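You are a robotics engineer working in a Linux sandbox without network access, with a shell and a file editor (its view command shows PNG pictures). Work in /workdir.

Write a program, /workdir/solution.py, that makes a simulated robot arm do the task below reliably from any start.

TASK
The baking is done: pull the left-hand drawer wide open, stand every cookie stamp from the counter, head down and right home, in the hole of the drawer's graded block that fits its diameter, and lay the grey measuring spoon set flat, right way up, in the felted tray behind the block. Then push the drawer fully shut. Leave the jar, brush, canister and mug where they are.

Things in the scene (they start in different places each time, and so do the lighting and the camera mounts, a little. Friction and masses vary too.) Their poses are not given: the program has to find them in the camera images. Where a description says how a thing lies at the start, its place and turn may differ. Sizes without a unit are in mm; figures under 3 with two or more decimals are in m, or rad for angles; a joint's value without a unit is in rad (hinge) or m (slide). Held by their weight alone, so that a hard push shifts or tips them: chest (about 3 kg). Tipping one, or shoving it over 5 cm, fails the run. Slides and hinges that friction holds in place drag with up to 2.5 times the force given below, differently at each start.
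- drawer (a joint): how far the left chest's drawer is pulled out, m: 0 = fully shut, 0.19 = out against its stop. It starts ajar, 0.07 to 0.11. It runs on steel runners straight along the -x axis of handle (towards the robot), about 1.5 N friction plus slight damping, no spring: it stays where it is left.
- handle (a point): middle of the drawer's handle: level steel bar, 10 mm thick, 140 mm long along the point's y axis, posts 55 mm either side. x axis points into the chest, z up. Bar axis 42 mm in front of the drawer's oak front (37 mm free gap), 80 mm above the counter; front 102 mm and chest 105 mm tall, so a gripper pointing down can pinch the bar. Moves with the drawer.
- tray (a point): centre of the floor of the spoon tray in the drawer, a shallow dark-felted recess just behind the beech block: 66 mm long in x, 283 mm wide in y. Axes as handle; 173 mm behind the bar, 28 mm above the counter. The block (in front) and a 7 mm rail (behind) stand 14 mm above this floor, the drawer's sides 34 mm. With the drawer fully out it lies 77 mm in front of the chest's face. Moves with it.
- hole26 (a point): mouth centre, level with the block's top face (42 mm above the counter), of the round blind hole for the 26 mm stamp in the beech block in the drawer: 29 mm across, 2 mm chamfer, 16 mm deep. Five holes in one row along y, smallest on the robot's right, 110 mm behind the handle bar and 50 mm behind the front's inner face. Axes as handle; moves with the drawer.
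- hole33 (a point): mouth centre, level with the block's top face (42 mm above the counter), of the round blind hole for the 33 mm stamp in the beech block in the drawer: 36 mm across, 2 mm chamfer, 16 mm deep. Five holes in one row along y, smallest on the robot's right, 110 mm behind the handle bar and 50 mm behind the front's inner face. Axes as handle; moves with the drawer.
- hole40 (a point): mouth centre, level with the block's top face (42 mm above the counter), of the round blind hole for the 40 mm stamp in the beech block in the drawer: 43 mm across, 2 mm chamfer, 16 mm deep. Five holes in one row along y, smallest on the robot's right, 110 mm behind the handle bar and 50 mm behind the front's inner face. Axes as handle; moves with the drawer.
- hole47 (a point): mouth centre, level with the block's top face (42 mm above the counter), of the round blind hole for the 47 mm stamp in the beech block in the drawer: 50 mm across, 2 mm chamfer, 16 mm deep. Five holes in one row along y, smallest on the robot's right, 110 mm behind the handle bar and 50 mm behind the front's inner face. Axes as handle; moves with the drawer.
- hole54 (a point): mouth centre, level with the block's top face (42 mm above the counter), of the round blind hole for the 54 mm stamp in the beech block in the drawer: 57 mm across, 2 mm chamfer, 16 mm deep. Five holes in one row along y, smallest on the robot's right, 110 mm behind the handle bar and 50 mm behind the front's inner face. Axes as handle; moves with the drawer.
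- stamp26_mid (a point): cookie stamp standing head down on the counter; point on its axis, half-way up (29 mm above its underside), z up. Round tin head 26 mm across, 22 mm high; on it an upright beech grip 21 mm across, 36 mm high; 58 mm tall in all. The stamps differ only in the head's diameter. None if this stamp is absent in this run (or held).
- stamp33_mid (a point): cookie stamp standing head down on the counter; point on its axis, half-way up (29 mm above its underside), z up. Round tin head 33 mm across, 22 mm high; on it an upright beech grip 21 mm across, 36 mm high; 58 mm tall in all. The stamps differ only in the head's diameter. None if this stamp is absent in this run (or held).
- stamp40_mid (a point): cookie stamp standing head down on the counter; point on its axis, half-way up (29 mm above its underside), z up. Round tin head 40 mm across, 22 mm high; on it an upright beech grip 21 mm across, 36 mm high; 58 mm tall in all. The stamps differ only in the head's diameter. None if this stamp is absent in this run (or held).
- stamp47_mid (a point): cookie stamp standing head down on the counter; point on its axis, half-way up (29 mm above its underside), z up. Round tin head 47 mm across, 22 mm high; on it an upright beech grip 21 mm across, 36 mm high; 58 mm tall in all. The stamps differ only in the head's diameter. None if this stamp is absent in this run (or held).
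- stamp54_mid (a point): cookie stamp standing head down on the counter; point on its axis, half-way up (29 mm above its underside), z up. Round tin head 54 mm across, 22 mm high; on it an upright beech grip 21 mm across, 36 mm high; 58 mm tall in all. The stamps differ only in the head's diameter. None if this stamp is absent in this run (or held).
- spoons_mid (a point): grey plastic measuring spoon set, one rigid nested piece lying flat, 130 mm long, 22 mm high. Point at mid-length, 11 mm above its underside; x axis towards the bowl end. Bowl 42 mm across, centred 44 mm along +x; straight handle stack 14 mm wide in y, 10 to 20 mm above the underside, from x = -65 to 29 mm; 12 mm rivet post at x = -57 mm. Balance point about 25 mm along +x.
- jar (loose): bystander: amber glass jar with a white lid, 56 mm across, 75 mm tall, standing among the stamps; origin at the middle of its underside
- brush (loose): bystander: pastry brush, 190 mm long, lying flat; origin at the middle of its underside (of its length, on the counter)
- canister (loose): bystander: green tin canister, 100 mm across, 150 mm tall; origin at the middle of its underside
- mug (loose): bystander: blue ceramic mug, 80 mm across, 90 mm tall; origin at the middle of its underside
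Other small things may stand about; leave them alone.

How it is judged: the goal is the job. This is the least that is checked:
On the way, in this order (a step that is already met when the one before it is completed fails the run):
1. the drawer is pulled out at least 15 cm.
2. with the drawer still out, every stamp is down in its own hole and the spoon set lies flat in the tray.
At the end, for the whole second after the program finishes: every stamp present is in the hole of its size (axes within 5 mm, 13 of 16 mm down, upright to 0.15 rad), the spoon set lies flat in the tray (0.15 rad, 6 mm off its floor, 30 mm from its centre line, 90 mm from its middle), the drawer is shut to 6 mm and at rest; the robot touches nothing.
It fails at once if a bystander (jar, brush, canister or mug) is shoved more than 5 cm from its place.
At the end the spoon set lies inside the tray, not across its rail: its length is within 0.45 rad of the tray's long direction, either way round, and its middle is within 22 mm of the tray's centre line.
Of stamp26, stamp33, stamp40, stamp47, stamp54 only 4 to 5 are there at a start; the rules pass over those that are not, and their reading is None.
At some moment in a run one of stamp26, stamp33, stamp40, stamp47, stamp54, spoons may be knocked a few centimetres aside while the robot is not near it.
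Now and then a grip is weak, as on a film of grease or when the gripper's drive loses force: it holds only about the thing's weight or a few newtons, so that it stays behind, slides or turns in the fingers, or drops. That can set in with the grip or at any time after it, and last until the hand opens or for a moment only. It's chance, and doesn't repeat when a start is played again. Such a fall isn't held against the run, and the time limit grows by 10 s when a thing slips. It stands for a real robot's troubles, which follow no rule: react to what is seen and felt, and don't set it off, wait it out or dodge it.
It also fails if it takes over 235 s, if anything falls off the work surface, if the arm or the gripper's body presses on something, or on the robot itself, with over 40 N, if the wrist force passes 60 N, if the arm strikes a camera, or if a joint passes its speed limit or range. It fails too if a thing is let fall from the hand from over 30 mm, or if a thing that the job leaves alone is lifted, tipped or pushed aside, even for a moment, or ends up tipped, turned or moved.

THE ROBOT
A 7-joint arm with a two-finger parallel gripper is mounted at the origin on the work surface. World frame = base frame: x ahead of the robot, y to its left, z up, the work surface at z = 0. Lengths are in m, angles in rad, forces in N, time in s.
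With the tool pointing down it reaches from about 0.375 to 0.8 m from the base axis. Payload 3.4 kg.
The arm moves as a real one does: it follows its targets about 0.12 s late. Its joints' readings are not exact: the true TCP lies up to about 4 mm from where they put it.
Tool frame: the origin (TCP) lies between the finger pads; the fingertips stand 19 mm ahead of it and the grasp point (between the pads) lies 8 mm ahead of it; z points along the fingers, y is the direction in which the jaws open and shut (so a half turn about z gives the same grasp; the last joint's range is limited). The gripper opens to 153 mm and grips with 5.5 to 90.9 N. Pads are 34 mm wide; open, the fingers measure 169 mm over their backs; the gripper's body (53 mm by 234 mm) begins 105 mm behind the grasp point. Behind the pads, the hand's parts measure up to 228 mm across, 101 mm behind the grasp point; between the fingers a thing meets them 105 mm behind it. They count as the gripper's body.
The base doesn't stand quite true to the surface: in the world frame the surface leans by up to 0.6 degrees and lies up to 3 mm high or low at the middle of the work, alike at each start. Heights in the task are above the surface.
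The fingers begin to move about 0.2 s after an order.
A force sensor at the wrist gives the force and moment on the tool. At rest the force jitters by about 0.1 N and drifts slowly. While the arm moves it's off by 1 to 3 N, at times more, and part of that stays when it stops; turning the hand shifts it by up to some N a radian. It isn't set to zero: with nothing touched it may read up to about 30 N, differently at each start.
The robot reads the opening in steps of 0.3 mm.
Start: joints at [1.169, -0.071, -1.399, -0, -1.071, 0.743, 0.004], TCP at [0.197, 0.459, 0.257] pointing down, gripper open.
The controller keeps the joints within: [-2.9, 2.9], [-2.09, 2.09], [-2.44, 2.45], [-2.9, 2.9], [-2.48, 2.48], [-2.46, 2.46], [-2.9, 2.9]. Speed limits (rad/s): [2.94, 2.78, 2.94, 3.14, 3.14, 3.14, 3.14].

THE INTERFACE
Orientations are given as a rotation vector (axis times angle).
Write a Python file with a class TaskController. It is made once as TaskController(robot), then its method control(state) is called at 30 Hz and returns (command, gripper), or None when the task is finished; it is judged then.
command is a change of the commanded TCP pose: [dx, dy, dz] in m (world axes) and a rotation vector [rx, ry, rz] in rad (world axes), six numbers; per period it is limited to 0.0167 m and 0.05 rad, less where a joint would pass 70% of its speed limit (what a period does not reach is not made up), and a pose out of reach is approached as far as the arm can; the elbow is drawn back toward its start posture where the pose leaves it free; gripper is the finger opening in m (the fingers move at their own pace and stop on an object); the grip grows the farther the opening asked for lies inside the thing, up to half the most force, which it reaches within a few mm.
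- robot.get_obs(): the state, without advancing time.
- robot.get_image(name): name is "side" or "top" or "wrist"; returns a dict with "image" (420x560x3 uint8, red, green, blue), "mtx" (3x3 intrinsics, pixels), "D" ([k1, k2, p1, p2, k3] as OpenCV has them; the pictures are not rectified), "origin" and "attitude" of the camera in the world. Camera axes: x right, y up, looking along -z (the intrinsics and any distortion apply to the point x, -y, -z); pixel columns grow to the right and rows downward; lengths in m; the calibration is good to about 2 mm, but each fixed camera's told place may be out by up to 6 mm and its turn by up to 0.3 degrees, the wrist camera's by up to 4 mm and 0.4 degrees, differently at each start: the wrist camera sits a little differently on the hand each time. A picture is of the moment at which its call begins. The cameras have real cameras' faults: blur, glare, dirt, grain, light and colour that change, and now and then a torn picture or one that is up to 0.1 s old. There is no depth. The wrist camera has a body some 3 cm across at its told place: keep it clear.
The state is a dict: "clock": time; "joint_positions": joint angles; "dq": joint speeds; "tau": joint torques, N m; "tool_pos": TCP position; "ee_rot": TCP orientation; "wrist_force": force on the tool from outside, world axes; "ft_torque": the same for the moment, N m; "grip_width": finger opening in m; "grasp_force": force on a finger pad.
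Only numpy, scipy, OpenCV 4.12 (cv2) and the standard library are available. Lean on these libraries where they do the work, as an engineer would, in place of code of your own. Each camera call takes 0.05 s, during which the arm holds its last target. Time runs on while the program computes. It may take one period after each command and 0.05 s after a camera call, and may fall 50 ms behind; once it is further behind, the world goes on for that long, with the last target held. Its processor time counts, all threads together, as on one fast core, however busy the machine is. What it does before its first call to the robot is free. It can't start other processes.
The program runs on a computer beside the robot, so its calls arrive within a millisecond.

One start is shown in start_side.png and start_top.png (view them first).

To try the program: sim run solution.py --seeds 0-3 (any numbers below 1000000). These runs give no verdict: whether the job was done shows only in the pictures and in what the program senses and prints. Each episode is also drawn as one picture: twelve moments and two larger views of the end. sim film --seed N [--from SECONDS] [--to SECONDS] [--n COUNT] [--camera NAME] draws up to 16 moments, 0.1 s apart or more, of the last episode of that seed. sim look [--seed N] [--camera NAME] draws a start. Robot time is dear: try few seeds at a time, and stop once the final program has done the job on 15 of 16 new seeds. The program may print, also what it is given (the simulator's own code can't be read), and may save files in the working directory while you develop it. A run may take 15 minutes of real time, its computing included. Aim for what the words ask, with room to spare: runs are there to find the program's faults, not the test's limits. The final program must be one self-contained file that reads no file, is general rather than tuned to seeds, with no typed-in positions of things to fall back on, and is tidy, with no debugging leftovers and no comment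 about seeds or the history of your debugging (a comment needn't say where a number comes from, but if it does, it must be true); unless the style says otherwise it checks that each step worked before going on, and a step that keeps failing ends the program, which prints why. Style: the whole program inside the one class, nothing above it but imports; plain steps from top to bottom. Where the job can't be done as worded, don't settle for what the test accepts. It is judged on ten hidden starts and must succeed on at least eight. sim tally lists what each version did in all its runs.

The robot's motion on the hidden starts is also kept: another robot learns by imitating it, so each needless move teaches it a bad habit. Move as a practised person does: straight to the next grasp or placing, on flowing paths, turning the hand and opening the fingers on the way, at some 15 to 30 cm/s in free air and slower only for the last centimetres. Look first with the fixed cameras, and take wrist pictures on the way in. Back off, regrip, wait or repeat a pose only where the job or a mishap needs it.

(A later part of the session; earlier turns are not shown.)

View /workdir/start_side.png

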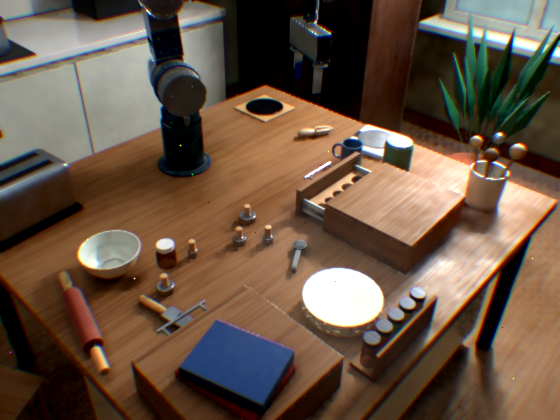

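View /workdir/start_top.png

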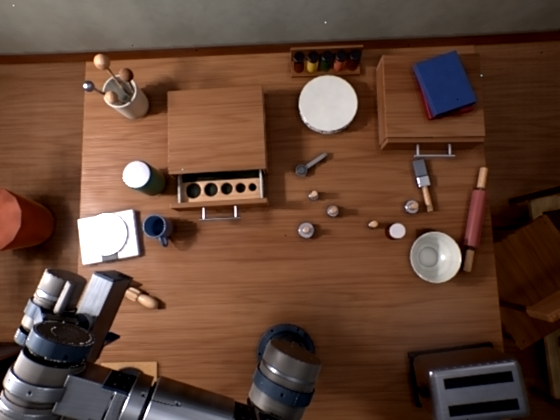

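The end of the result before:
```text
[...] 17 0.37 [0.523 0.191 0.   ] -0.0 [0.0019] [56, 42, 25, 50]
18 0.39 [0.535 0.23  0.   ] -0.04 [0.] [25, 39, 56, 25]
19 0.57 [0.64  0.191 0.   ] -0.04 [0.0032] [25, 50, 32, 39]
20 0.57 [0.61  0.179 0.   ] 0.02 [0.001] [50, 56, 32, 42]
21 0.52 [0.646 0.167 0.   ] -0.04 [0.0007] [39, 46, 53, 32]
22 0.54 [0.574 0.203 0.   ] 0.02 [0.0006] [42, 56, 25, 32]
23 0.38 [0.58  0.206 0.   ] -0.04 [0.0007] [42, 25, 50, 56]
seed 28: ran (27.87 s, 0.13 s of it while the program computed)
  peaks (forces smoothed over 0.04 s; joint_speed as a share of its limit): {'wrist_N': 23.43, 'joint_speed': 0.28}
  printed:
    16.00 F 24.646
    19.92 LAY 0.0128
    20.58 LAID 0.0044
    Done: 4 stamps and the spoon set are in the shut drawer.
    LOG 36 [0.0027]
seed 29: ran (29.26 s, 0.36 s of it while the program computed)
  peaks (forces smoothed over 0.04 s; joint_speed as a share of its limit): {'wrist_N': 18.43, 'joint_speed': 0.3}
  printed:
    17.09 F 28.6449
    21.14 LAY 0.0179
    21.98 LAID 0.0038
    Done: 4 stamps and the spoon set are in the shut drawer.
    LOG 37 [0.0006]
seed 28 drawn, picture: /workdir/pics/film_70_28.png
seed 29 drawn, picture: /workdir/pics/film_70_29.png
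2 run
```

```bash
cd /workdir && cat solution.py | head -520
```

```bash
cd /workdir && cat solution.py | tail -n +521; cat ends.py
```

```text
from dataclasses import dataclass

import cv2
import numpy as np
from scipy import fft, ndimage
from scipy.optimize import least_squares, linear_sum_assignment
from scipy.spatial.transform import Rotation


class TaskController:
    """Opens the drawer, stows the cookie stamps and the spoon set, and shuts the drawer.

    The job is a generator: every `yield` hands one command to the robot.
    The hand always points down, so its pose is x, y, z and yaw.
    """

    DT = 1 / 30
    UP = np.array([0.0, 0.0, 1.0])
    TRIES = 6
    HOME = 0.003    # a load that comes to rest this near to its expected height is home

    # Stamps: head radii, heights of the head's top and of the grip's top, and the grip's radius.
    HEADS = np.array([26, 33, 40, 47, 54]) / 2000
    HEAD_TOP, STAMP_TOP, GRIP_RADIUS = 0.022, 0.058, 0.0105

    # Drawer: x and y count from the middle of the row of holes, heights from the counter.
    HOLES = HEADS + 0.0015
    HOLE_Y = np.array([-0.113, -0.0705, -0.021, 0.0355, 0.099])
    BLOCK_TOP, HOLE_FLOOR = 0.042, 0.026
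    TRAY_X, TRAY_FLOOR = 0.063, 0.028
    BAR_X, BAR_Z, STROKE = -0.110, 0.080, 0.19
    FACE_X, CHEST_TOP, HALF_WIDTH = 0.140, 0.105, 0.167

    # Hand: TCP heights above a thing's underside and above the counter, openings, speeds.
    STAMP_HOLD, SPOON_HOLD = 0.047, 0.024
    TRAVEL_Z, CARRY_Z, LOOK_Z = 0.17, 0.18, 0.142
    STAMP_OPENING, SPOON_OPENING, BAR_OPENING = 0.046, 0.038, 0.040
    CRUISE, RISE, SINK, CREEP = 0.30, 0.20, 0.13, 0.028

    # Squares of the top picture that are searched: centre and half width.
    LEFT_SIDE, MIDDLE, RIGHT_SIDE = ((0.58, 0.2), 0.28), ((0.52, -0.2), 0.32), ((0.52, -0.44), 0.24)

    # The robot's cell, measured by touch: the counter's rise per metre along x and y,
    # and the force sensor's height above the TCP.
    LEAN = np.array([-0.004, 0.006])
    SENSOR_HEIGHT = 0.22

    class Mishap(Exception):
        """A step went wrong in a way that another try may mend."""

    @dataclass
    class Stamp:
        place: np.ndarray   # x, y, and the height above the counter of what it stands on
        radius: float
        size: int = None    # number of its hole, once the wrist camera has measured it

    def __init__(self, robot):
        cv2.setNumThreads(1)
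        self.robot = robot
        self.state = robot.get_obs()
        x_axis = Rotation.from_rotvec(self.state["ee_rot"]).apply([1, 0, 0])
        self.pose = np.r_[self.tcp(), np.arctan2(x_axis[1], x_axis[0])]   # as commanded
        self.step = np.zeros(4)       # the latest change of it
        self.opening = self.state["grip_width"]
        self.wrenches = []            # the latest wrist forces and moments
        self.mount = None             # told pose of the wrist camera in the tool frame
        self.mount_errors = []        # how far the wrist camera misplaces things along the jaws
        self.top_error = None         # how far the top camera misplaces things
        self.row = None               # the drawer: middle of the row of holes, at counter height
        self.row_out = None           # the same point with the drawer against its stop
        self.heading = 0.0            # direction into the chest
        self.stamps = []              # still to be stowed
        self.stowed = set()           # numbers of the holes that are filled
        self.spoons = None            # x, y, heading
        self.spoon_floor = 0.0        # height of what the spoon set lies on
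        self.jar = self.brush = None  # bystanders that could be taken for stamps
        self.clutter = None           # points that the fingers keep away from
        self.steps = self.job()

    def control(self, state):
        self.state = state
        self.wrenches = self.wrenches[-5:] + [np.r_[state["wrist_force"], state["ft_torque"]]]
        try:
            if np.linalg.norm(self.tcp() - self.pose[:3]) > 0.08:
                raise RuntimeError("the arm does not follow its commands")
            return next(self.steps, None)
        except RuntimeError as why:
            print(f"Stopped at {state['clock']:.1f} s: {why}.")
            return None

    # ------------------------------------------------------------------ the job

    def job(self):
        self.survey()
        yield from self.retry(self.open_drawer, self.let_go, "the drawer does not open")
        while self.stamps:
            # Smallest first: the empty holes then stay in the wrist camera's view.
            self.stamps.sort(key=lambda stamp: stamp.radius)
            yield from self.retry(self.stow_stamp, self.recover_stamp, "a stamp does not get into its hole")
        if len(self.stowed) < 4:
            raise RuntimeError(f"only {len(self.stowed)} stamps were found")
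        yield from self.retry(self.stow_spoons, self.recover_spoons, "the spoon set does not get into the tray")
        yield from self.retry(self.shut_drawer, self.back_off, "the drawer does not shut")
        print(f"Done: {len(self.stowed)} stamps and the spoon set are in the shut drawer.")

    def retry(self, step, recover, complaint):
        """Repeats a step until it works, or until its recovery returns True: nothing is left to do."""
        for _ in range(self.TRIES):
            try:
                return (yield from step())
            except self.Mishap as mishap:
                print(f"{self.state['clock']:.1f} s: {mishap}.")
            yield from self.brake()
            if (yield from recover()):
                return None
        raise RuntimeError(complaint)

    def survey(self):
        top = self.picture("top")
        self.find_drawer(top)
        self.spoons = self.find_spoons(top, *self.MIDDLE)
        if self.spoons is None:
            raise RuntimeError("the spoon set is not to be seen")
        self.find_bystanders(top)
        self.stamps = self.find_stamps(top)
        self.check_mount(self.picture("wrist"))

    def open_drawer(self):
        def bar():
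            return self.at_drawer(self.BAR_X, 0, self.BAR_Z + 0.006)

        def look():
            expected = self.row
            if not self.locate_holes(self.picture("wrist"), 0.012):
                raise self.Mishap("the wrist camera does not see the holes")
            if self.top_error is None:
                self.correct_top((expected - self.row) * [1, 1, 0])
            return bar()

        self.opening = self.BAR_OPENING
        yield from self.reach(bar(), look, headroom=0.025)
        yield from self.close_on(0.010, "the handle")

        inward = self.direction(self.heading)
        start, width = self.tcp(), self.state["grip_width"]
        yield from self.slide(-inward, (self.row - self.row_out) @ inward, 0.012)
        # A weak grip lets the bar stay behind by half of what the fingers give.
        self.row = self.row + inward * ((self.tcp() - start) @ inward + (self.state["grip_width"] - width) / 2)
        yield from self.release(0.034)
        self.locate_holes(self.picture("wrist"), 0.006)
        if (self.row - self.row_out) @ inward > 0.012:
            raise self.Mishap("the drawer did not come out to its stop")
        self.row_out = self.row

    def stow_stamp(self):
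        stamp = self.stamps[0]
        yaw, room = self.free_yaw(stamp)
        headroom = 0.02 if room < 0.012 else 0.0

        def grasp():
            return np.r_[stamp.place[:2], self.counter(stamp.place) + stamp.place[2] + self.STAMP_HOLD, yaw]

        def look_at_stamp():
            picture = self.picture("wrist")
            self.check_mount(picture)
            seen = self.locate_stamp(picture, stamp.place, 0.06, stamp.size)
            if seen is None:
                raise self.Mishap("the stamp is not where it was")
            stamp.place, stamp.radius, stamp.size = seen.place, seen.radius, seen.size
            return grasp()

        # Pick it up, noting where it sits between the pads.
        self.opening = self.STAMP_OPENING if room > 0.006 else self.STAMP_OPENING - 0.012
        yield from self.reach(grasp(), look_at_stamp, headroom)
        self.opening = 0.0
        yield from self.wait(0.1)
        again = self.locate_stamp(self.picture("wrist"), stamp.place, 0.008, stamp.size) or stamp
        yield from self.close_on(2 * self.GRIP_RADIUS, "the stamp")
        # An old picture and glare both draw a stamp towards the camera, so the farther sighting counts.
        along_pads = max((seen.place - self.tcp()) @ self.direction(yaw) for seen in (stamp, again))
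        hold = self.tcp()[2] - self.counter(stamp.place) - stamp.place[2]

        def home():
            return self.at_drawer(0, self.HOLE_Y[stamp.size] + along_pads, self.HOLE_FLOOR + hold)

        def look_at_holes():
            self.locate_holes(self.picture("wrist"), 0.003, stamp.size)
            return home()

        # Carry it over its hole, lower it in and let go.
        yield from self.carry(home(), 0.025, look_at_holes, headroom)
        yield from self.seat(home())
        self.stowed.add(stamp.size)
        self.stamps.pop(0)
        yield from self.release(0.040, self.look_again)

    def seat(self, home):
        """Lowers a stamp to the floor of its hole, feeling around for the mouth if it meets the rim."""
        spots = list(home[:2] + np.r_[0.0026 * self.circle(6), 0.005 * self.circle(12)][:, :2])
        for _ in range(7):
            touch = yield from self.lower(home[2])
            if touch is None:
                return
            wanted = self.pose[:2] - 0.0026 * touch / np.linalg.norm(touch)
            spot = spots.pop(np.linalg.norm(spots - wanted, axis=1).argmin())
            if (yield from self.feel_along(spot)):
                # It is between the hole's walls already, having slid down in the fingers.
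                yield from self.follow([(self.raised(home, self.pose[2]), self.CREEP)])
                yield from self.lower(self.pose[2] - 0.004)
                return
        yield from self.put_back(self.pose[2] - 0.004 - self.BLOCK_TOP)
        raise self.Mishap("the stamp did not find its hole")

    def put_back(self, hold):
        """Stands the stamp where it came from, to be taken anew."""
        stamp = self.stamps[0]
        pose = np.r_[stamp.place[:2], self.counter(stamp.place) + stamp.place[2] + hold, self.free_yaw(stamp)[0]]
        yield from self.carry(pose, 0.02)
        yield from self.lower(pose[2] - 0.012)

    def stow_spoons(self):
        def grasp():
            # Across the handle, as near to the balance point as the bowl allows.
            place = self.spoons[:2] + 0.002 * self.direction(self.spoons[2])[:2]
            turn = (self.spoons[2] - yaw + np.pi / 2) % np.pi - np.pi / 2
            return np.r_[place, self.counter(place) + self.spoon_floor + self.SPOON_HOLD, yaw + turn]

        def look():
            spoons = self.locate_spoons(self.picture("wrist"), self.spoons, self.spoon_floor, 0.13)
            if spoons is None:
                raise self.Mishap("the spoon set is not where it was")
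            self.spoons = spoons
            return grasp()

        yaw = self.reachable_yaw(self.spoons[2], self.spoons)
        self.opening = self.SPOON_OPENING
        yield from self.reach(grasp(), look)
        yield from self.close_on(0.014, "the spoon set")
        hold = self.tcp()[2] - self.counter(self.spoons) - self.spoon_floor
        to_bowl = np.sign(np.cos(self.spoons[2] - self.pose[3])) * self.direction(self.heading - np.pi / 2)

        home = self.at_drawer(self.TRAY_X, 0, self.TRAY_FLOOR + hold)
        yield from self.carry(home, 0.008)
        yield from self.lower(home[2])
        if self.tcp()[2] > home[2] + 0.008:
            yield from self.lay_flat(home, to_bowl)
        yield from self.release(0.034)
        if not self.spoons_in_tray(self.picture("wrist")):
            raise self.Mishap("the spoon set does not lie right in the tray")

    def lay_flat(self, home, to_bowl):
        """The spoon set has turned in the fingers and rests on its bowl: swings the handle down about it."""
        self.opening = self.state["grip_width"]    # a light grip, in which it can turn
        yield from self.wait(0.3)
        length, start = 0.06, self.pose[:3]
        first = np.arcsin(min((self.tcp()[2] - home[2]) / length, 1))
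        zero = np.median(self.wrenches, axis=0)
        for angle in np.arange(first, 0, -0.02):
            if self.wrenches[-1][2] - zero[2] > 12:
                break
            pos = start - to_bowl * length * (np.cos(angle) - np.cos(first))
            yield self.command(np.r_[pos[:2], home[2] + length * np.sin(angle), home[3]])

    def shut_drawer(self):
        inward = self.direction(self.heading)
        # The shut fingers come down a little in front of the bar and push it with their back.
        gap = 0.013
        yield from self.reach(self.at_drawer(self.BAR_X - 0.015 - gap, 0, self.BAR_Z + 0.006), opening=0.004)
        start = self.tcp()
        shut = yield from self.slide(inward, gap + self.STROKE - (self.row - self.row_out) @ inward, 0.005)
        self.row = self.row + inward * max((self.tcp() - start) @ inward - gap, 0)
        if not shut:
            raise self.Mishap("the drawer did not meet the chest where it should")
        yield from self.back_off()

    def back_off(self):
        clear = self.pose - np.r_[0.025 * self.direction(self.heading), 0]
        yield from self.follow([(clear, self.SINK), (self.raised(clear, 0.14), self.RISE)])

    # ------------------------------------------------------------------ keeping track of things

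    def correct_top(self, error):
        """Takes the top camera's error, known once the wrist camera has seen the drawer, out of all it saw."""
        self.top_error = error
        for stamp in self.stamps:
            stamp.place -= error
        for place in (self.spoons, self.jar, self.brush, self.row_out):
            place -= error
        self.clutter -= error[:2]

    def look_again(self):
        """Follows things that have been knocked aside, and notes a stamp that was overlooked."""
        top = self.picture("top")
        if not self.stamps:
            spoons = self.find_spoons(top, self.spoons, 0.14)
            self.spoons = self.spoons if spoons is None else spoons
        if len(self.stowed) == 5:
            self.stamps = []
        elif not self.stamps:
            self.stamps = self.find_stamps(top)
        else:
            fresh = self.find_stamps(top)
            costs = np.array([[np.linalg.norm(old.place - new.place) + 4 * abs(old.radius - new.radius)
                               for new in fresh] for old in self.stamps])
            for i, j in zip(*linear_sum_assignment(np.minimum(costs, 0.1))):
                if costs[i, j] < 0.1:
                    self.stamps[i].place = fresh[j].place

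    def let_go(self):
        yield from self.release(max(self.state["grip_width"], self.BAR_OPENING))
        yield from self.wait(0.15)
        self.resync()

    def hunt(self, spot):
        """Looks for a lost thing from here, from higher up, then from over the drawer, until spot() sees it."""
        def spread_fingers():
            if self.tcp()[2] > 0.14:
                self.opening = 0.14

        yield from self.let_go()
        if spot(self.picture("wrist")):
            return True
        for lookout in (self.raised(self.pose, 0.22), self.at_drawer(0.04, 0.02, 0.22)):
            yield from self.follow([(lookout, self.CRUISE)], spread_fingers)
            yield from self.wait(0.15)
            if spot(self.picture("wrist")):
                return True
        return False

    def recover_stamp(self):
        """Finds the stamp again. True if there turns out to be none."""
        stamp = self.stamps[0]

        def spot(picture):
            for floor in (0.0, self.HOLE_FLOOR, self.BLOCK_TOP):
                seen = self.locate_stamp(picture, np.r_[self.tcp()[:2], floor], 0.15, stamp.size)
                if seen is not None and abs(self.support(seen.place, seen.radius) - floor) < 0.005:
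                    seen.place[2] = self.support(seen.place, seen.radius)
                    self.stamps[0] = seen
                    return True
            return False

        if (yield from self.hunt(spot)):
            return False
        for seen in self.find_stamps(self.picture("top")):
            if all(np.linalg.norm(seen.place - other.place) > 0.02 for other in self.stamps):
                stamp.place = seen.place
                return False
        if stamp.size is not None:
            raise RuntimeError("a stamp has fallen over or is lost")
        self.stamps.pop(0)
        return True

    def recover_spoons(self):
        """Finds the spoon set again. True if it lies right in the tray."""
        stowed = False

        def spot(picture):
            nonlocal stowed
            stowed = self.spoons_in_tray(picture)
            for floor in () if stowed else (0.0, self.TRAY_FLOOR):
                spoons = self.locate_spoons(picture, self.tcp(), floor, 0.18)
                if spoons is not None and (self.support(spoons, 0.021) > 0) == (floor > 0):
                    self.spoons, self.spoon_floor = spoons, floor
                    return True
            return stowed

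        if not (yield from self.hunt(spot)):
            self.spoons, self.spoon_floor = self.find_spoons(self.picture("top"), *self.MIDDLE), 0.0
            if self.spoons is None:
                raise RuntimeError("the spoon set is lost")
        return stowed

    # ------------------------------------------------------------------ places and poses

    @staticmethod
    def direction(angle):
        return np.stack([np.cos(angle), np.sin(angle), np.zeros_like(angle)], -1)

    @staticmethod
    def raised(pose, z):
        return np.r_[pose[:2], z, pose[3]]

    @staticmethod
    def axes(angle):
        """The x and y axes, as columns, of a frame turned by this angle."""
        return Rotation.from_euler("z", angle).as_matrix()[:2, :2]

    def tcp(self):
        return np.array(self.state["tool_pos"])

    def counter(self, place):
        """How much higher the counter lies here than under the row of holes."""
        return (place[:2] - self.row[:2]) @ self.LEAN

    def at_drawer(self, x, y, z):
        """Pose at a point of the drawer: jaws along its travel, camera towards the larger holes."""
        place = self.row[:2] + self.axes(self.heading) @ [x, y]
        return np.r_[place, z + self.counter(place), self.heading - np.pi / 2]

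    def in_drawer(self, place):
        """A place's x and y in the drawer's frame."""
        return (place[:2] - self.row[:2]) @ self.axes(self.heading)

    def support(self, place, radius):
        """The height on which a round thing rests at this place."""
        x, y = self.in_drawer(place)
        if abs(y) > 0.15 or not -0.05 < x < self.FACE_X:
            return 0.0
        if (np.hypot(x, y - self.HOLE_Y) + radius < self.HOLES + 0.003).any():
            return self.HOLE_FLOOR
        return self.BLOCK_TOP if x < 0.03 else self.TRAY_FLOOR

    def reachable_yaw(self, yaw, place):
        """Of the two equal grasps, the one nearer to the drawer's that the last joint can reach."""
        most = min(self.heading, np.arctan2(place[1], place[0]) - 0.5)
        return most - (most - yaw) % np.pi

    def obstacles(self):
        """Points on everything that the fingers could strike when they take the next stamp."""
        ring = self.circle(24)[:, :2]
        drawer = [(x, y) for x in (-0.068, -0.05, self.FACE_X) for y in np.arange(-1, 1.01, 0.02) * self.HALF_WIDTH]
        drawer += [(x, y) for x in np.arange(-0.05, self.FACE_X, 0.003) for y in (-0.152, -0.142, 0.142, 0.152)]
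        drawer += [(x, -self.HALF_WIDTH) for x in np.r_[-0.068:-0.049:0.003, self.FACE_X:0.3:0.003]]
        drawer += [point for size in self.stowed for point in 0.012 * ring + [0, self.HOLE_Y[size]]]
        return np.concatenate([self.row[:2] + drawer @ self.axes(self.heading).T, self.clutter,
                               self.jar[:2] + 0.029 * ring,
                               *[other.place[:2] + 0.012 * ring for other in self.stamps[1:]]])

    def free_yaw(self, stamp):
        """The grasp that turns the hand least while the fingers clear the neighbours, and their room."""
        near = self.obstacles() - stamp.place[:2]
        near = near[np.linalg.norm(near, axis=1) > stamp.radius]
        options = []
        for turn in np.linspace(-np.pi / 2, np.pi / 2, 25):
            yaw = self.reachable_yaw(self.heading - np.pi / 2 + turn, stamp.place)
            beyond = abs(near @ self.axes(yaw)) - [0.017, self.STAMP_OPENING / 2 + 0.012]
            room = (np.linalg.norm(np.maximum(beyond, 0), axis=1) + np.minimum(beyond.max(axis=1), 0)).min()
            options.append((min(room, 0.012) - 0.002 * abs(yaw - self.heading + np.pi / 2), yaw, room))
        return max(options)[1:]

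    # ------------------------------------------------------------------ moving

    def command(self, pose):
        """One period's order towards a pose, within what the robot accepts."""
        step = pose - self.pose
        self.step = step / max(1, np.linalg.norm(step[:3]) / 0.016, abs(step[3]) / 0.048)
        self.pose = self.pose + self.step
        return np.r_[self.step[:3], 0, 0, self.step[3]], self.opening

    def resync(self):
        """With the arm at rest: takes over its position if a part of a command has gone missing."""
        if np.linalg.norm(self.tcp() - self.pose[:3]) > 0.004:
            self.pose = np.r_[self.tcp(), self.pose[3]]

    def wait(self, seconds):
        for _ in range(round(seconds / self.DT)):
            yield self.command(self.pose)

    def brake(self):
        while abs(self.step).max() > 0.0005:
            yield self.command(self.pose + 0.7 * self.step)

    def recoil(self):
        """Takes the pressure off something that the hand has come down on."""
        yield self.command(self.raised(self.pose, self.tcp()[2] + 0.002))
        yield from self.wait(0.25)

    def follow(self, legs, watch=None):
        """Runs through (pose, speed) legs without stopping between them.

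        The path is averaged over one period of the arm's ringing, which also rounds its corners.
        watch() is called every period: it may return a new last pose, or True to break off.
        """
        poses = np.array([self.pose] + [pose for pose, _ in legs])
        spans = [max(np.linalg.norm(leg[:3]) / speed, abs(leg[3]) / 1.2, 1e-3)
                 for leg, (_, speed) in zip(np.diff(poses, axis=0), legs)]
        times = np.arange(-0.3, sum(spans) + 0.31, 0.01)
        path = np.stack([np.interp(times, np.r_[0, np.cumsum(spans)], axis) for axis in poses.T], 1)
        for width in (49, 11):
            path = ndimage.uniform_filter1d(path, width, axis=0, mode="nearest")
        times += self.state["clock"] - times[0] - self.DT
        while True:
            now = self.state["clock"]
            yield self.command(np.array([np.interp(now, times, axis) for axis in path.T]))
            if now >= times[-1] and np.allclose(self.pose, path[-1]):
                return
            news = watch() if watch else None
            if news is True:
                return
            if news is not None:
                share = np.clip((times - now) / np.clip(times[-1] - now, 0.1, 0.55), 0, 1)
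                path += np.outer(share ** 2 * (3 - 2 * share), news - path[-1])

    def over(self, goal, height):
        """The legs that rise clear of everything and cross to above the goal."""
        if np.linalg.norm((goal - self.pose)[:2]) < 0.015 and abs(goal[3] - self.pose[3]) < 0.2:
            height = max(self.pose[2], goal[2] + 0.07)
        legs = [(self.raised(goal, height), self.CRUISE)]
        if self.pose[2] < height - 0.01:
            legs.insert(0, (self.raised(self.pose, height), self.RISE))
        return legs

    def come_down(self, legs, look, look_z, watch):
        """Follows legs that end in a descent, letting look() correct the last pose on the way down.

        Returns False if the hand came down on something.
        """
        goal, zero, pressed = legs[-1][0], None, False

        def guard():
            nonlocal zero, pressed
            if zero is not None:
                pressed = bool(self.wrenches[-1][2] - zero[2] > 8)
                return pressed or watch(True)
            if self.tcp()[2] < look_z and self.step[2] < -1e-4 and np.linalg.norm((self.tcp() - goal[:3])[:2]) < 0.02:
                zero = np.median(self.wrenches, axis=0)
                exact = look() if look else goal
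                if np.linalg.norm((exact - goal)[:3]) > 0.025 or abs(exact[3] - goal[3]) > 0.3:
                    raise self.Mishap("the thing has moved")
```

```text
                return exact
            return watch(False)

        yield from self.follow(legs, guard)
        if pressed:
            yield from self.recoil()
        return not pressed

    def reach(self, goal, look=None, headroom=0.0, opening=None):
        """Takes the empty hand to a grasp, setting the fingers once they are clear."""
        def watch(_):
            if opening is not None and self.tcp()[2] > 0.11:
                self.opening = opening

        legs = self.over(goal, self.TRAVEL_Z + headroom) + [(goal, self.SINK)]
        if not (yield from self.come_down(legs, look, self.LOOK_Z + headroom, watch)):
            raise self.Mishap("the fingers landed on something")

    def carry(self, home, above, look=None, headroom=0.0):
        """Takes the load to just above its place, arriving slowly."""
        def watch(descending):
            self.check_load()
            return True if descending and self.pose[2] < home[2] + above else None

        legs = self.over(home, self.CARRY_Z + headroom)
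        legs += [(self.raised(home, home[2] + above + 0.008), self.SINK), (home, self.CREEP)]
        yield from self.come_down(legs, look, 0.15, watch)

    def check_load(self):
        if self.state["grip_width"] < 0.008:
            raise self.Mishap("the load slipped out of the fingers")

    def lower(self, z):
        """Lowers the load to this TCP height, giving way to sideways forces.

        If it comes to rest well above, returns where it rests, seen from the tool's axis.
        """
        zero, resting = np.median(self.wrenches, axis=0), 0
        for _ in range(150):
            self.check_load()
            wrench = np.mean(self.wrenches[-2:], axis=0) - zero
            short = self.tcp()[2] - z
            touching = wrench[2] > 2.5
            resting += touching
            if short < (self.HOME if touching else 0.001):
                return None
            if touching and resting > 12:
                force, moment = np.split(np.mean(self.wrenches[-4:], axis=0) - zero, 2)
                moment -= np.cross([0, 0, -self.SENSOR_HEIGHT - self.STAMP_HOLD], force)
                return np.array([-moment[1], moment[0]]) / max(force[2], 2.5)
            give = 0.0001 * (wrench[:2] - np.clip(wrench[:2], -1.2, 1.2))
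            sink = np.clip(5 * (self.pose[2] - z), 0.008, self.CREEP) * np.clip(1 - wrench[2] / 5, -0.5, 1)
            yield self.command(self.pose + np.r_[give, -sink * self.DT, 0])
        raise self.Mishap("the load does not go down")

    def feel_along(self, place):
        """Lifts the load a little and shifts it gently. True if it meets a wall on the way."""
        yield self.command(self.raised(self.pose, self.tcp()[2] + 0.0035))
        yield from self.wait(0.35)
        zero = np.median(self.wrenches[-3:], axis=0)
        start = self.pose[:2]
        distance = np.linalg.norm(place - start) + 1e-6
        for gone in np.arange(0, distance + 0.003, 0.0005):
            self.check_load()
            if (np.mean(self.wrenches[-2:], axis=0) - zero)[:2] @ (start - place) > 2.5 * distance:
                return True
            yield self.command(np.r_[start + (place - start) * min(gone / distance, 1), self.pose[2:]])
        return False

    def close_on(self, width, thing):
        """Shuts the fingers and checks that they hold something of about this width."""
        self.opening = 0.0
        for _ in range(24):
            yield from self.wait(self.DT)
            if self.state["grasp_force"] > 20:
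                break
        yield from self.wait(self.DT)
        self.resync()
        if abs(self.state["grip_width"] - width) > 0.004:
            raise self.Mishap(f"the fingers missed {thing}")

    def release(self, opening, meanwhile=None):
        self.opening = opening
        yield from self.wait(self.DT)
        if meanwhile is not None:
            meanwhile()
        for _ in range(30):
            if self.state["grip_width"] > opening - 0.008:
                break
            yield from self.wait(self.DT)

    def slide(self, way, distance, doubt):
        """Moves the drawer briskly, then gently up to a stop about this far away. True if it met one there.

        The chest itself slides under a few newtons more, so the stop is felt as a small rise of the drag.
        """
        start, zero, speed, drags = self.pose[:3], np.median(self.wrenches, axis=0), 0.0, []
        for _ in range(300):
            force = (self.wrenches[-1] - zero)[:3]
            drags.append(-force @ way)
            rise = min(drags[-3:]) - min(np.median(drags[-20:]), 5.5)
            left = distance - (self.tcp() - start) @ way
            if rise > (2.5 if left < doubt else 10.0):
                yield self.command(self.pose + np.r_[way * ((self.tcp() - self.pose[:3]) @ way), 0])
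                return left < doubt
            if left < -doubt - 0.006:
                break
            free = distance - doubt - 0.003 - (self.pose[:3] - start) @ way
            speed = min(speed + 0.012, 0.18, np.sqrt(self.CREEP ** 2 + 0.6 * max(free, 0)))
            sideways = force + drags[-1] * way
            give = 0.00005 * (sideways - np.clip(sideways, -3, 3))
            yield self.command(self.pose + np.r_[way * speed * self.DT + give, 0])
        return False

    # ------------------------------------------------------------------ pictures

    def picture(self, name):
        """A picture with its camera's pose (OpenCV axes) and a mask of what the hand leaves free."""
        shot = self.robot.get_image(name)
        self.state = self.robot.get_obs()
        axes = Rotation.from_rotvec(shot["attitude"]).as_matrix() * [1, -1, -1]
        picture = {"image": shot["image"], "K": np.array(shot["mtx"]), "D": np.array(shot["D"]),
                   "origin": np.array(shot["origin"]), "axes": axes,
                   "free": np.ones(shot["image"].shape[:2], np.uint8)}
        if name == "top" and self.top_error is not None:
            picture["origin"] -= self.top_error
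        if name == "wrist":
            if self.mount is None:
                to_tool = Rotation.from_rotvec(self.state["ee_rot"]).as_matrix().T
                self.mount = (to_tool @ (picture["origin"] - self.tcp()), to_tool @ axes)
            error = np.median(self.mount_errors) if self.mount_errors else 0.0
            picture["origin"] -= error * axes @ self.mount[1][1]
            picture["free"][315:] = 0
            half = self.state["grip_width"] / 2
            for side in (-1, 1):
                finger = [[x, side * (half + y) + error, z] for x in (-0.022, 0.02)
                          for y, z in ((-0.002, 0.019), (0.011, 0.019), (-0.002, -0.09), (0.022, -0.09))]
                outline = self.project(self.from_hand(picture), np.array(finger))
                cv2.fillConvexPoly(picture["free"], cv2.convexHull(outline.astype(np.int32)), 0)
        return picture

    def from_hand(self, picture):
        """The same wrist picture, for points given in the tool frame."""
        return dict(picture, origin=self.mount[0], axes=self.mount[1], free=np.ones_like(picture["free"]))

    @staticmethod
    def project(picture, points):
        local = (points - picture["origin"]) @ picture["axes"]
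        return cv2.projectPoints(local, np.zeros(3), np.zeros(3), picture["K"], picture["D"])[0][:, 0]

    @staticmethod
    def plan_view(picture, centre, half, z, step):
        """The picture laid onto a level plane: columns along x, rows along y. Also returns the grid's corner."""
        count = 2 * round(half / step) + 1
        corner = np.array(centre[:2]) - step * (count // 2)
        rays = picture["axes"].T @ np.c_[[step, 0, 0], [0, step, 0], np.r_[corner, z] - picture["origin"]]
        maps = cv2.initUndistortRectifyMap(picture["K"], picture["D"], np.linalg.inv(rays), np.eye(3),
                                           (count, count), cv2.CV_32FC1)
        image = cv2.remap(picture["image"], *maps, cv2.INTER_CUBIC, borderMode=cv2.BORDER_REPLICATE)
        return image, cv2.remap(picture["free"], *maps, cv2.INTER_NEAREST), corner

    @staticmethod
    def tone(image, red, blue, blur=0.8):
        """A blend of the logarithms of red and blue. Wood is red; tin, plastic and felt are not."""
        logs = np.log(cv2.GaussianBlur(image.astype(np.float32), (0, 0), blur) + 15)
        return red * logs[..., 0] + blue * logs[..., 2]

    @staticmethod
    def slopes(tone, free):
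        """Downhill directions of a tone as complex numbers: length 1 at clear edges, less at faint ones."""
        along_y, along_x = np.gradient(-tone)
        field = along_x + 1j * along_y
        noise = 2.5 * np.median(abs(field[free > 0])) + 1e-4 if free.any() else 1.0
        return field * free / np.hypot(abs(field), noise)

    @staticmethod
    def match(field, free, outlines, step):
        """For each outline (points, normals) and cell, how well it agrees with the slopes there (1 at best).

        Up to half of an outline may be hidden without lowering its score.
        """
        margin = int(max(abs(points[:, :2]).max() for points, _ in outlines) / step) + 1
        shape = [fft.next_fast_len(len(field) + margin)] * 2
        spectra = [fft.fft2(layer.astype(np.complex64), shape) for layer in (field, free)]

        def correlate(spectrum, points, weights):
            template = np.zeros(shape, np.complex64)
            np.add.at(template, tuple(np.rint(points[:, 1::-1] / step).astype(int).T), weights / len(points))
            return fft.ifft2(spectrum * fft.fft2(template).conj()).real[:len(field), :len(field)]

        scores = np.array([correlate(spectra[0], points, normals @ [1, 1j, 0]) for points, normals in outlines])
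        if free.all():
            return scores
        return scores / np.maximum([correlate(spectra[1], points, 1.0) for points, _ in outlines], 0.5)

    def search(self, picture, centre, half, z, step, blend, points, normals, headings, allowed=None):
        """The best score, and x, y and heading, of a level outline within a square.

        allowed(x, y) narrows the search to a part of the drawer.
        """
        image, free, corner = self.plan_view(picture, centre, half, z, step)
        turns = [Rotation.from_euler("z", heading) for heading in headings]
        scores = self.match(self.slopes(self.tone(image, *blend), free), free,
                            [(turn.apply(points), turn.apply(normals)) for turn in turns], step)
        places = corner + step * np.indices(free.shape).T
        scores *= abs(places - centre[:2]).max(axis=2) < half - 0.5 * abs(points[:, :2]).max()
        if allowed is not None:
            scores *= allowed(*np.moveaxis((places - self.row[:2]) @ self.axes(self.heading), 2, 0))
        k, i, j = np.unravel_index(scores.argmax(), scores.shape)
        return scores.max(), np.r_[places[i, j], headings[k]]

    def fit(self, picture, tone, outline, guess, spread, reaches):
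        """Fits a model to the edges where the tone falls outwards.

        outline(parameters) gives points and their tangents (anticlockwise as the camera sees them).
        Returns the parameters and the number of points that lie on an edge.
        """
        guess = best = np.array(guess, float)
        spread = np.array(spread)
        for reach in reaches:
            points, tangents = outline(best)
            pixels = self.project(picture, points)
            along = self.project(picture, points + 1e-4 * tangents) - pixels
            normals = along[:, ::-1] * [-1, 1] / np.linalg.norm(along, axis=1, keepdims=True)
            offsets = np.arange(-reach, reach + 0.1, 0.25)
            probes = (pixels[:, None] + normals[:, None] * offsets[:, None]).T[::-1]
            falls = -np.gradient(ndimage.map_coordinates(tone, probes, order=1, mode="nearest"), axis=0)
            falls *= ndimage.map_coordinates(picture["free"], probes, order=0)
            strength = falls.max(axis=0)
            used = ndimage.map_coordinates(picture["free"], pixels.T[::-1], order=0) > 0
            if used.sum() < 8:
                return guess, 0
            used &= strength > max(0.25 * np.percentile(strength[used], 75), 1e-4)
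            weights = np.maximum(falls - 0.6 * strength, 0) + 1e-12
            weights *= abs(offsets[:, None] - offsets[falls.argmax(axis=0)]) < 2.5
            edges = pixels + normals * (offsets @ weights / weights.sum(axis=0))[:, None]

            def misfit(parameters):
                gaps = ((self.project(picture, outline(parameters)[0]) - edges) * normals).sum(axis=1)
                return np.r_[gaps[used], (parameters - guess) / spread]

            result = least_squares(misfit, best, loss="cauchy", f_scale=max(0.5, reach / 5),
                                   x_scale=spread, max_nfev=6)
            best = result.x
        return best, int((abs(result.fun[:used.sum()]) < 1.0).sum())

    def circle(self, count):
        """Outward normals around a level circle."""
        return self.direction(np.linspace(0, 2 * np.pi, count, endpoint=False))

    # ------------------------------------------------------------------ finding things

    def check_mount(self, picture):
        """Measures, on the blue pads, how far the wrist camera misplaces things along the jaws."""
        half = self.state["grip_width"] / 2
        points, tangents = [], []
        for side in (-1, 1):
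            points += [[x, side * half, 0.013] for x in np.linspace(-0.013, 0.012, 12)]
            points += [[0.015, side * half, z] for z in np.linspace(0.010, -0.012, 12)]
            tangents += [[-side, 0, 0]] * 12 + [[0, 0, side]] * 12
        points, tangents = np.array(points), np.array(tangents)
        shift, support = self.fit(self.from_hand(picture), self.tone(picture["image"], -1, 1),
                                  lambda p: (points + p, tangents), np.zeros(3), [0.004] * 3, (12, 5, 3))
        if support > 30:
            self.mount_errors.append(shift[1] - 0.0004)    # one pad's studs shift the outline a little

    def find_drawer(self, top):
        """Finds the row of five dark holes in the top picture, and how far the drawer has still to come."""
        normals = np.tile(self.circle(40), (5, 1))
        points = normals * np.repeat(self.HOLES, 40)[:, None] + np.outer(np.repeat(self.HOLE_Y, 40), [0, 1, 0])
        score, pose = self.search(top, *self.LEFT_SIDE, self.BLOCK_TOP - 0.004, 0.003, (-1, 0),
                                  points, normals, np.arange(-0.24, 0.25, 0.02))
        if score < 0.45:
            raise RuntimeError("the drawer's block is not to be seen")
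        self.row, self.heading = np.r_[pose[:2], 0.0], pose[2]

        # The chest's face is where the drawer's dark inside gives way to the oak top.
        outs = np.arange(0.06, 0.12, 0.001)
        across = np.outer(np.linspace(-0.13, 0.13, 40), self.direction(self.heading + np.pi / 2))
        lines = [self.at_drawer(self.FACE_X - self.STROKE + out, 0, self.CHEST_TOP)[:3] + across for out in outs]
        tones = ndimage.map_coordinates(self.tone(top["image"], 1, 0, 0.5),
                                        self.project(top, np.concatenate(lines)).T[::-1], order=1)
        out = outs[ndimage.gaussian_filter1d(tones.reshape(len(outs), -1).mean(axis=1), 2, order=1).argmax()]
        self.row_out = self.row - (self.STROKE - out) * self.direction(self.heading)

    def locate_holes(self, picture, doubt, held=None):
        """Refines the drawer's pose on the dark floors of the empty holes in a wrist picture. True if it could.

        With a stamp in hand (`held` is its hole's number) only the larger holes are in view.
        """
        empty = [i for i in range(5) if i not in self.stowed and (held is None or i > held)]
        if not empty:
            return False
        normals = np.tile(self.circle(32), (len(empty), 1))
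        radii, ys = np.repeat(self.HOLES[empty], 32), np.repeat(self.HOLE_Y[empty], 32)
        # The floor is bounded by the mouth on the camera's side and by the wall's foot opposite.
        to_camera = picture["origin"] - self.row - np.outer(ys, self.direction(self.heading + np.pi / 2))
        heights = np.where((normals * to_camera).sum(axis=1) > radii, self.BLOCK_TOP - 0.002, self.HOLE_FLOOR)
        heights += ys * self.LEAN[1]
        tangents = np.cross(self.UP, normals)

        def outline(p):
            centres = p[:3] + np.outer(ys, self.direction(p[3] + np.pi / 2)) + np.outer(heights, self.UP)
            return centres + normals * (radii + p[4])[:, None], tangents

        spread = [doubt, doubt, 0.004 if len(empty) > 1 else 0.0005, 2 * doubt if len(empty) > 1 else 0.001, 0.0005]
        pose, support = self.fit(picture, self.tone(picture["image"], -1, 0), outline,
                                 [*self.row, self.heading, 0], spread, (doubt * 1400 + 2, 5, 3))
        # A picture that is too old, taken on the way down, shows the block too low.
        if support < min(22 * len(empty), 45) or (held is not None and abs(pose[2] - self.row[2]) > 0.006):
            return False
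        if held is not None:
            pose[2] = (pose[2] + self.row[2]) / 2
        self.row, self.heading = pose[:3], pose[3]
        return True

    def spoon_outline(self):
        """Points and outward normals around the spoon set, seen from above, in its own frame."""
        round_ = self.circle(36)
        round_ = round_[round_[:, 0] > -0.88]
        xs = np.linspace(-0.063, 0.02, 22)
        points = [round_ * 0.021 + [0.044, 0, 0.022], [[x, y, 0.02] for y in (-0.007, 0.007) for x in xs],
                  [[-0.065, y, 0.02] for y in (-0.004, 0, 0.004)]]
        normals = [round_, np.repeat([[0, -1, 0], [0, 1, 0]], len(xs), axis=0), [[-1, 0, 0]] * 3]
        return np.concatenate(points), np.concatenate(normals)

    def find_spoons(self, top, centre, half):
        """The spoon set's x, y and heading in a square of the top picture, or None."""
        score, pose = self.search(top, centre, half, 0.02, 0.003, (-1, 1),
                                  *self.spoon_outline(), np.arange(0, 2 * np.pi, 0.13))
        return pose if score > 0.72 else None

    def locate_spoons(self, picture, near, floor, half):
        """The spoon set's exact x, y and heading in a wrist picture, or None."""
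        blend = (1, 0) if floor else (-1, 1)    # lighter than the felt, greyer than the counter
        z = self.row[2] + self.counter(near) + floor
        points, normals = self.spoon_outline()
        score, guess = self.search(picture, near, half, z + 0.02, 0.0025, blend,
                                   points, normals, np.arange(0, 2 * np.pi, 0.13))

        def outline(p):
            turn = Rotation.from_euler("z", p[2])
            return turn.apply(points) + [p[0], p[1], z], turn.apply(np.cross(self.UP, normals))

        pose, support = self.fit(picture, self.tone(picture["image"], *blend), outline,
                                 guess, [0.005, 0.005, 0.1], (7, 4))
        return pose if score > 0.78 and support >= 20 else None

    def spoons_in_tray(self, picture):
        """True if a wrist picture shows the spoon set lying along the tray."""
        z = self.row[2] + self.TRAY_FLOOR + 0.02
        headings = self.heading + np.add.outer([-np.pi / 2, np.pi / 2], np.arange(-0.3, 0.31, 0.06)).ravel()
        score, _ = self.search(picture, self.at_drawer(self.TRAY_X, 0, 0), 0.14, z, 0.002, (1, 0),
                               *self.spoon_outline(), headings,
                               lambda x, y: (abs(x - self.TRAY_X) < 0.013) & (abs(y) < 0.075))
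        return score > 0.7

    def find_discs(self, top):
        """Round things that stand free on the counter: (place, radius, how mottled) of each."""
        step = 0.0025
        image, free, corner = self.plan_view(top, *self.MIDDLE, 0.035, step)
        tone = self.tone(image, -0.5, 1, 1.0)
        ring, radii = self.circle(64), np.arange(0.0125, 0.031, 0.00175)
        scores = self.match(self.slopes(tone, free), free, [(ring * radius, ring) for radius in radii], step)
        best = scores.max(axis=0)
        discs = []
        for i, j in np.argwhere((best == ndimage.maximum_filter(best, 15)) & (best > 0.72)):
            place, radius = np.r_[corner + step * np.array([j, i]), 0], radii[scores[:, i, j].argmax()]
            x, y = self.in_drawer(place)
            on_chest = (x > -0.075 and y > -self.HALF_WIDTH) or y > -0.09
            if (on_chest or np.linalg.norm(place) < 0.34
                    or self.distance_to(self.spoons, -0.06, 0.044, place[:2]) < 0.018
                    or self.distance_to(self.brush, -0.085, 0.085, place[:2]) < 0.018):
                continue
            # A free-standing thing has wood all around it.
            inside, outside = (ndimage.map_coordinates(tone, (ring[:, 1::-1] * r / step + [i, j]).T, order=1)
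                               for r in (radius - 0.006, radius + 0.009))
            contrast = np.median(inside) - ndimage.uniform_filter1d(outside, 5, mode="wrap")
            apart = np.clip(contrast.min() / max(np.median(contrast), 0.02), -1, 1)
            patch = cv2.blur(cv2.getRectSubPix(image, (11, 11), (float(j), float(i))).astype(float), (3, 3))
            mottle = patch.std(axis=(0, 1)).max() / (patch.mean() + 1)
            if best[i, j] + 0.3 * apart > (0.96 if mottle > 0.07 else 1.07):
                discs.append((place, radius, mottle))
        return discs

    def distance_to(self, thing, first, last, points):
        """Distances of points from a stretch of the centre line of a long thing (x, y, heading)."""
        along, across = ((points - thing[:2]) @ self.axes(thing[2])).T
        return np.hypot(along - np.clip(along, first, last), across)

    def find_brush(self, top):
        """The brush's x, y and heading: a broad grey head on a thin pale handle."""
        points, normals = [], []
        for side in (-1, 1):
            points += [[x, side * (0.019 if x > 0 else 0.009), 0] for x in np.linspace(-0.093, 0.093, 32)]
            normals += [[0, side, 0]] * 32
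        points += [[0.095, y, 0] for y in np.linspace(-0.016, 0.016, 6)]
        normals += [[1, 0, 0]] * 6
        score, pose = self.search(top, *self.RIGHT_SIDE, 0.015, 0.003, (-0.5, 1),
                                  np.array(points), np.array(normals), np.arange(0, 2 * np.pi, 0.08))
        return pose if score > 0.65 else np.zeros(3)

    def find_bystanders(self, top):
        """Notes the jar, whose lid is a plain disc, and all else that is pale and stays put."""
        self.brush = self.find_brush(top)
        discs = self.find_discs(top)
        lids = [disc for disc in discs if disc[1] > 0.025 and disc[2] < 0.06]
        self.jar = min(lids, key=lambda disc: disc[2])[0] if lids else np.zeros(3)
        step = 0.0025
        image, _, corner = self.plan_view(top, *self.MIDDLE, 0.05, step)
        grey = self.tone(image, -1, 1)
        points = corner + step * np.indices(grey.shape).T.reshape(-1, 2)
        apart = self.distance_to(self.spoons, -0.06, 0.044, points)
        pale = ndimage.binary_opening(grey > (np.median(grey.ravel()[apart < 0.007]) + np.median(grey)) / 2)
        self.clutter = points[pale.ravel() & (apart > 0.033)]
        for place, radius, _ in discs:
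            self.clutter = self.clutter[np.linalg.norm(self.clutter - place[:2], axis=1) > radius + 0.014]

    def find_stamps(self, top):
        """The stamps that the top picture shows standing on the counter."""
        return [self.Stamp(place, radius) for place, radius, _ in self.find_discs(top)
                if np.linalg.norm(place - self.jar) > 0.025]

    def locate_stamp(self, picture, near, doubt, size=None):
        """The next stamp, standing within `doubt` of a place in a wrist picture, or None."""
        step = 0.001 if doubt < 0.1 else 0.0015
        base = self.row[2] + self.counter(near) + near[2]
        z = base + self.HEAD_TOP
        ring = self.circle(72)
        tone = self.tone(picture["image"], -1, 1)

        def shown(place, radius):
            """Normals of the part of the head's rim that the grip, leaning away from the camera, leaves in view."""
            rise = (self.STAMP_TOP - self.HEAD_TOP) / (picture["origin"][2] - base - self.STAMP_TOP)
            lean = np.r_[(place[:2] - picture["origin"][:2]) * rise, 0]
            return ring[np.linalg.norm(ring * radius - lean, axis=1) > self.GRIP_RADIUS * (1 + rise) + 0.003]

        def tone_at(points):
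            return np.median(ndimage.map_coordinates(tone, self.project(picture, points).T[::-1], order=1))

        sizes = [i for i in range(5) if i not in self.stowed] if size is None else [size]
        image, free, corner = self.plan_view(picture, near, doubt + 0.03, z, step)
        scores = self.match(self.slopes(self.tone(image, -1, 1), free), free,
                            [(shown(near, r) * r, shown(near, r)) for r in self.HEADS[sizes]], step)
        places = corner + step * np.indices(free.shape).T
        away = np.linalg.norm(places - near[:2], axis=2)
        best = scores.max(axis=0) * (away < doubt)
        others = [other.place for other in self.stamps[1:]] + [self.jar]
        others += [self.at_drawer(0, self.HOLE_Y[i], 0) for i in self.stowed]
        for other in others:
            best *= np.linalg.norm(places - other[:2], axis=2) > 0.018
        peaks = np.argwhere((best == ndimage.maximum_filter(best, 15)) & (best > 0.7))
        for i, j in sorted(peaks, key=lambda cell: away[tuple(cell)] - best[tuple(cell)])[:4]:
            radius = self.HEADS[sizes[scores[:, i, j].argmax()]]
            normals = shown(places[i, j], radius)
            tangents = np.cross(self.UP, normals)
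            head, support = self.fit(picture, tone, lambda p: (normals * p[2] + [*p[:2], z], tangents),
                                     [*places[i, j], radius], [0.003, 0.003, 0.002 if doubt > 0.01 else 0.0005], (5, 3))
            # Blur makes a head look a little larger. Of all that is round, only a stamp has wood in the middle,
            # though the smallest has too thin a rim to show the difference.
            measured = int(abs(self.HEADS + 0.0005 - head[2]).argmin())
            wood = (tone_at(normals * (radius - 0.002) + [*head[:2], z])
                    - tone_at(ring * 0.004 + [*head[:2], base + self.STAMP_TOP]))
            if support >= 15 and measured in sizes and wood > (0.03 if measured else -0.04):
                return self.Stamp(np.r_[head[:2], near[2]], self.HEADS[measured], measured)
        return None
import cv2,numpy as np,sys,re
fs=re.findall(r'picture: (\S+)',open(sys.argv[1]).read())
I=[]
for f in fs:
    im=cv2.imread(f)[675:,600:][30:330,60:560].copy();cv2.putText(im,f.split('_')[-1][:-4],(5,290),0,.8,(0,255,255),2);I.append(im)
I+=[I[0]*0]*(-len(I)%4);cv2.imwrite('ends.png',np.vstack([np.hstack(I[i:i+4]) for i in range(0,len(I),4)]))
```

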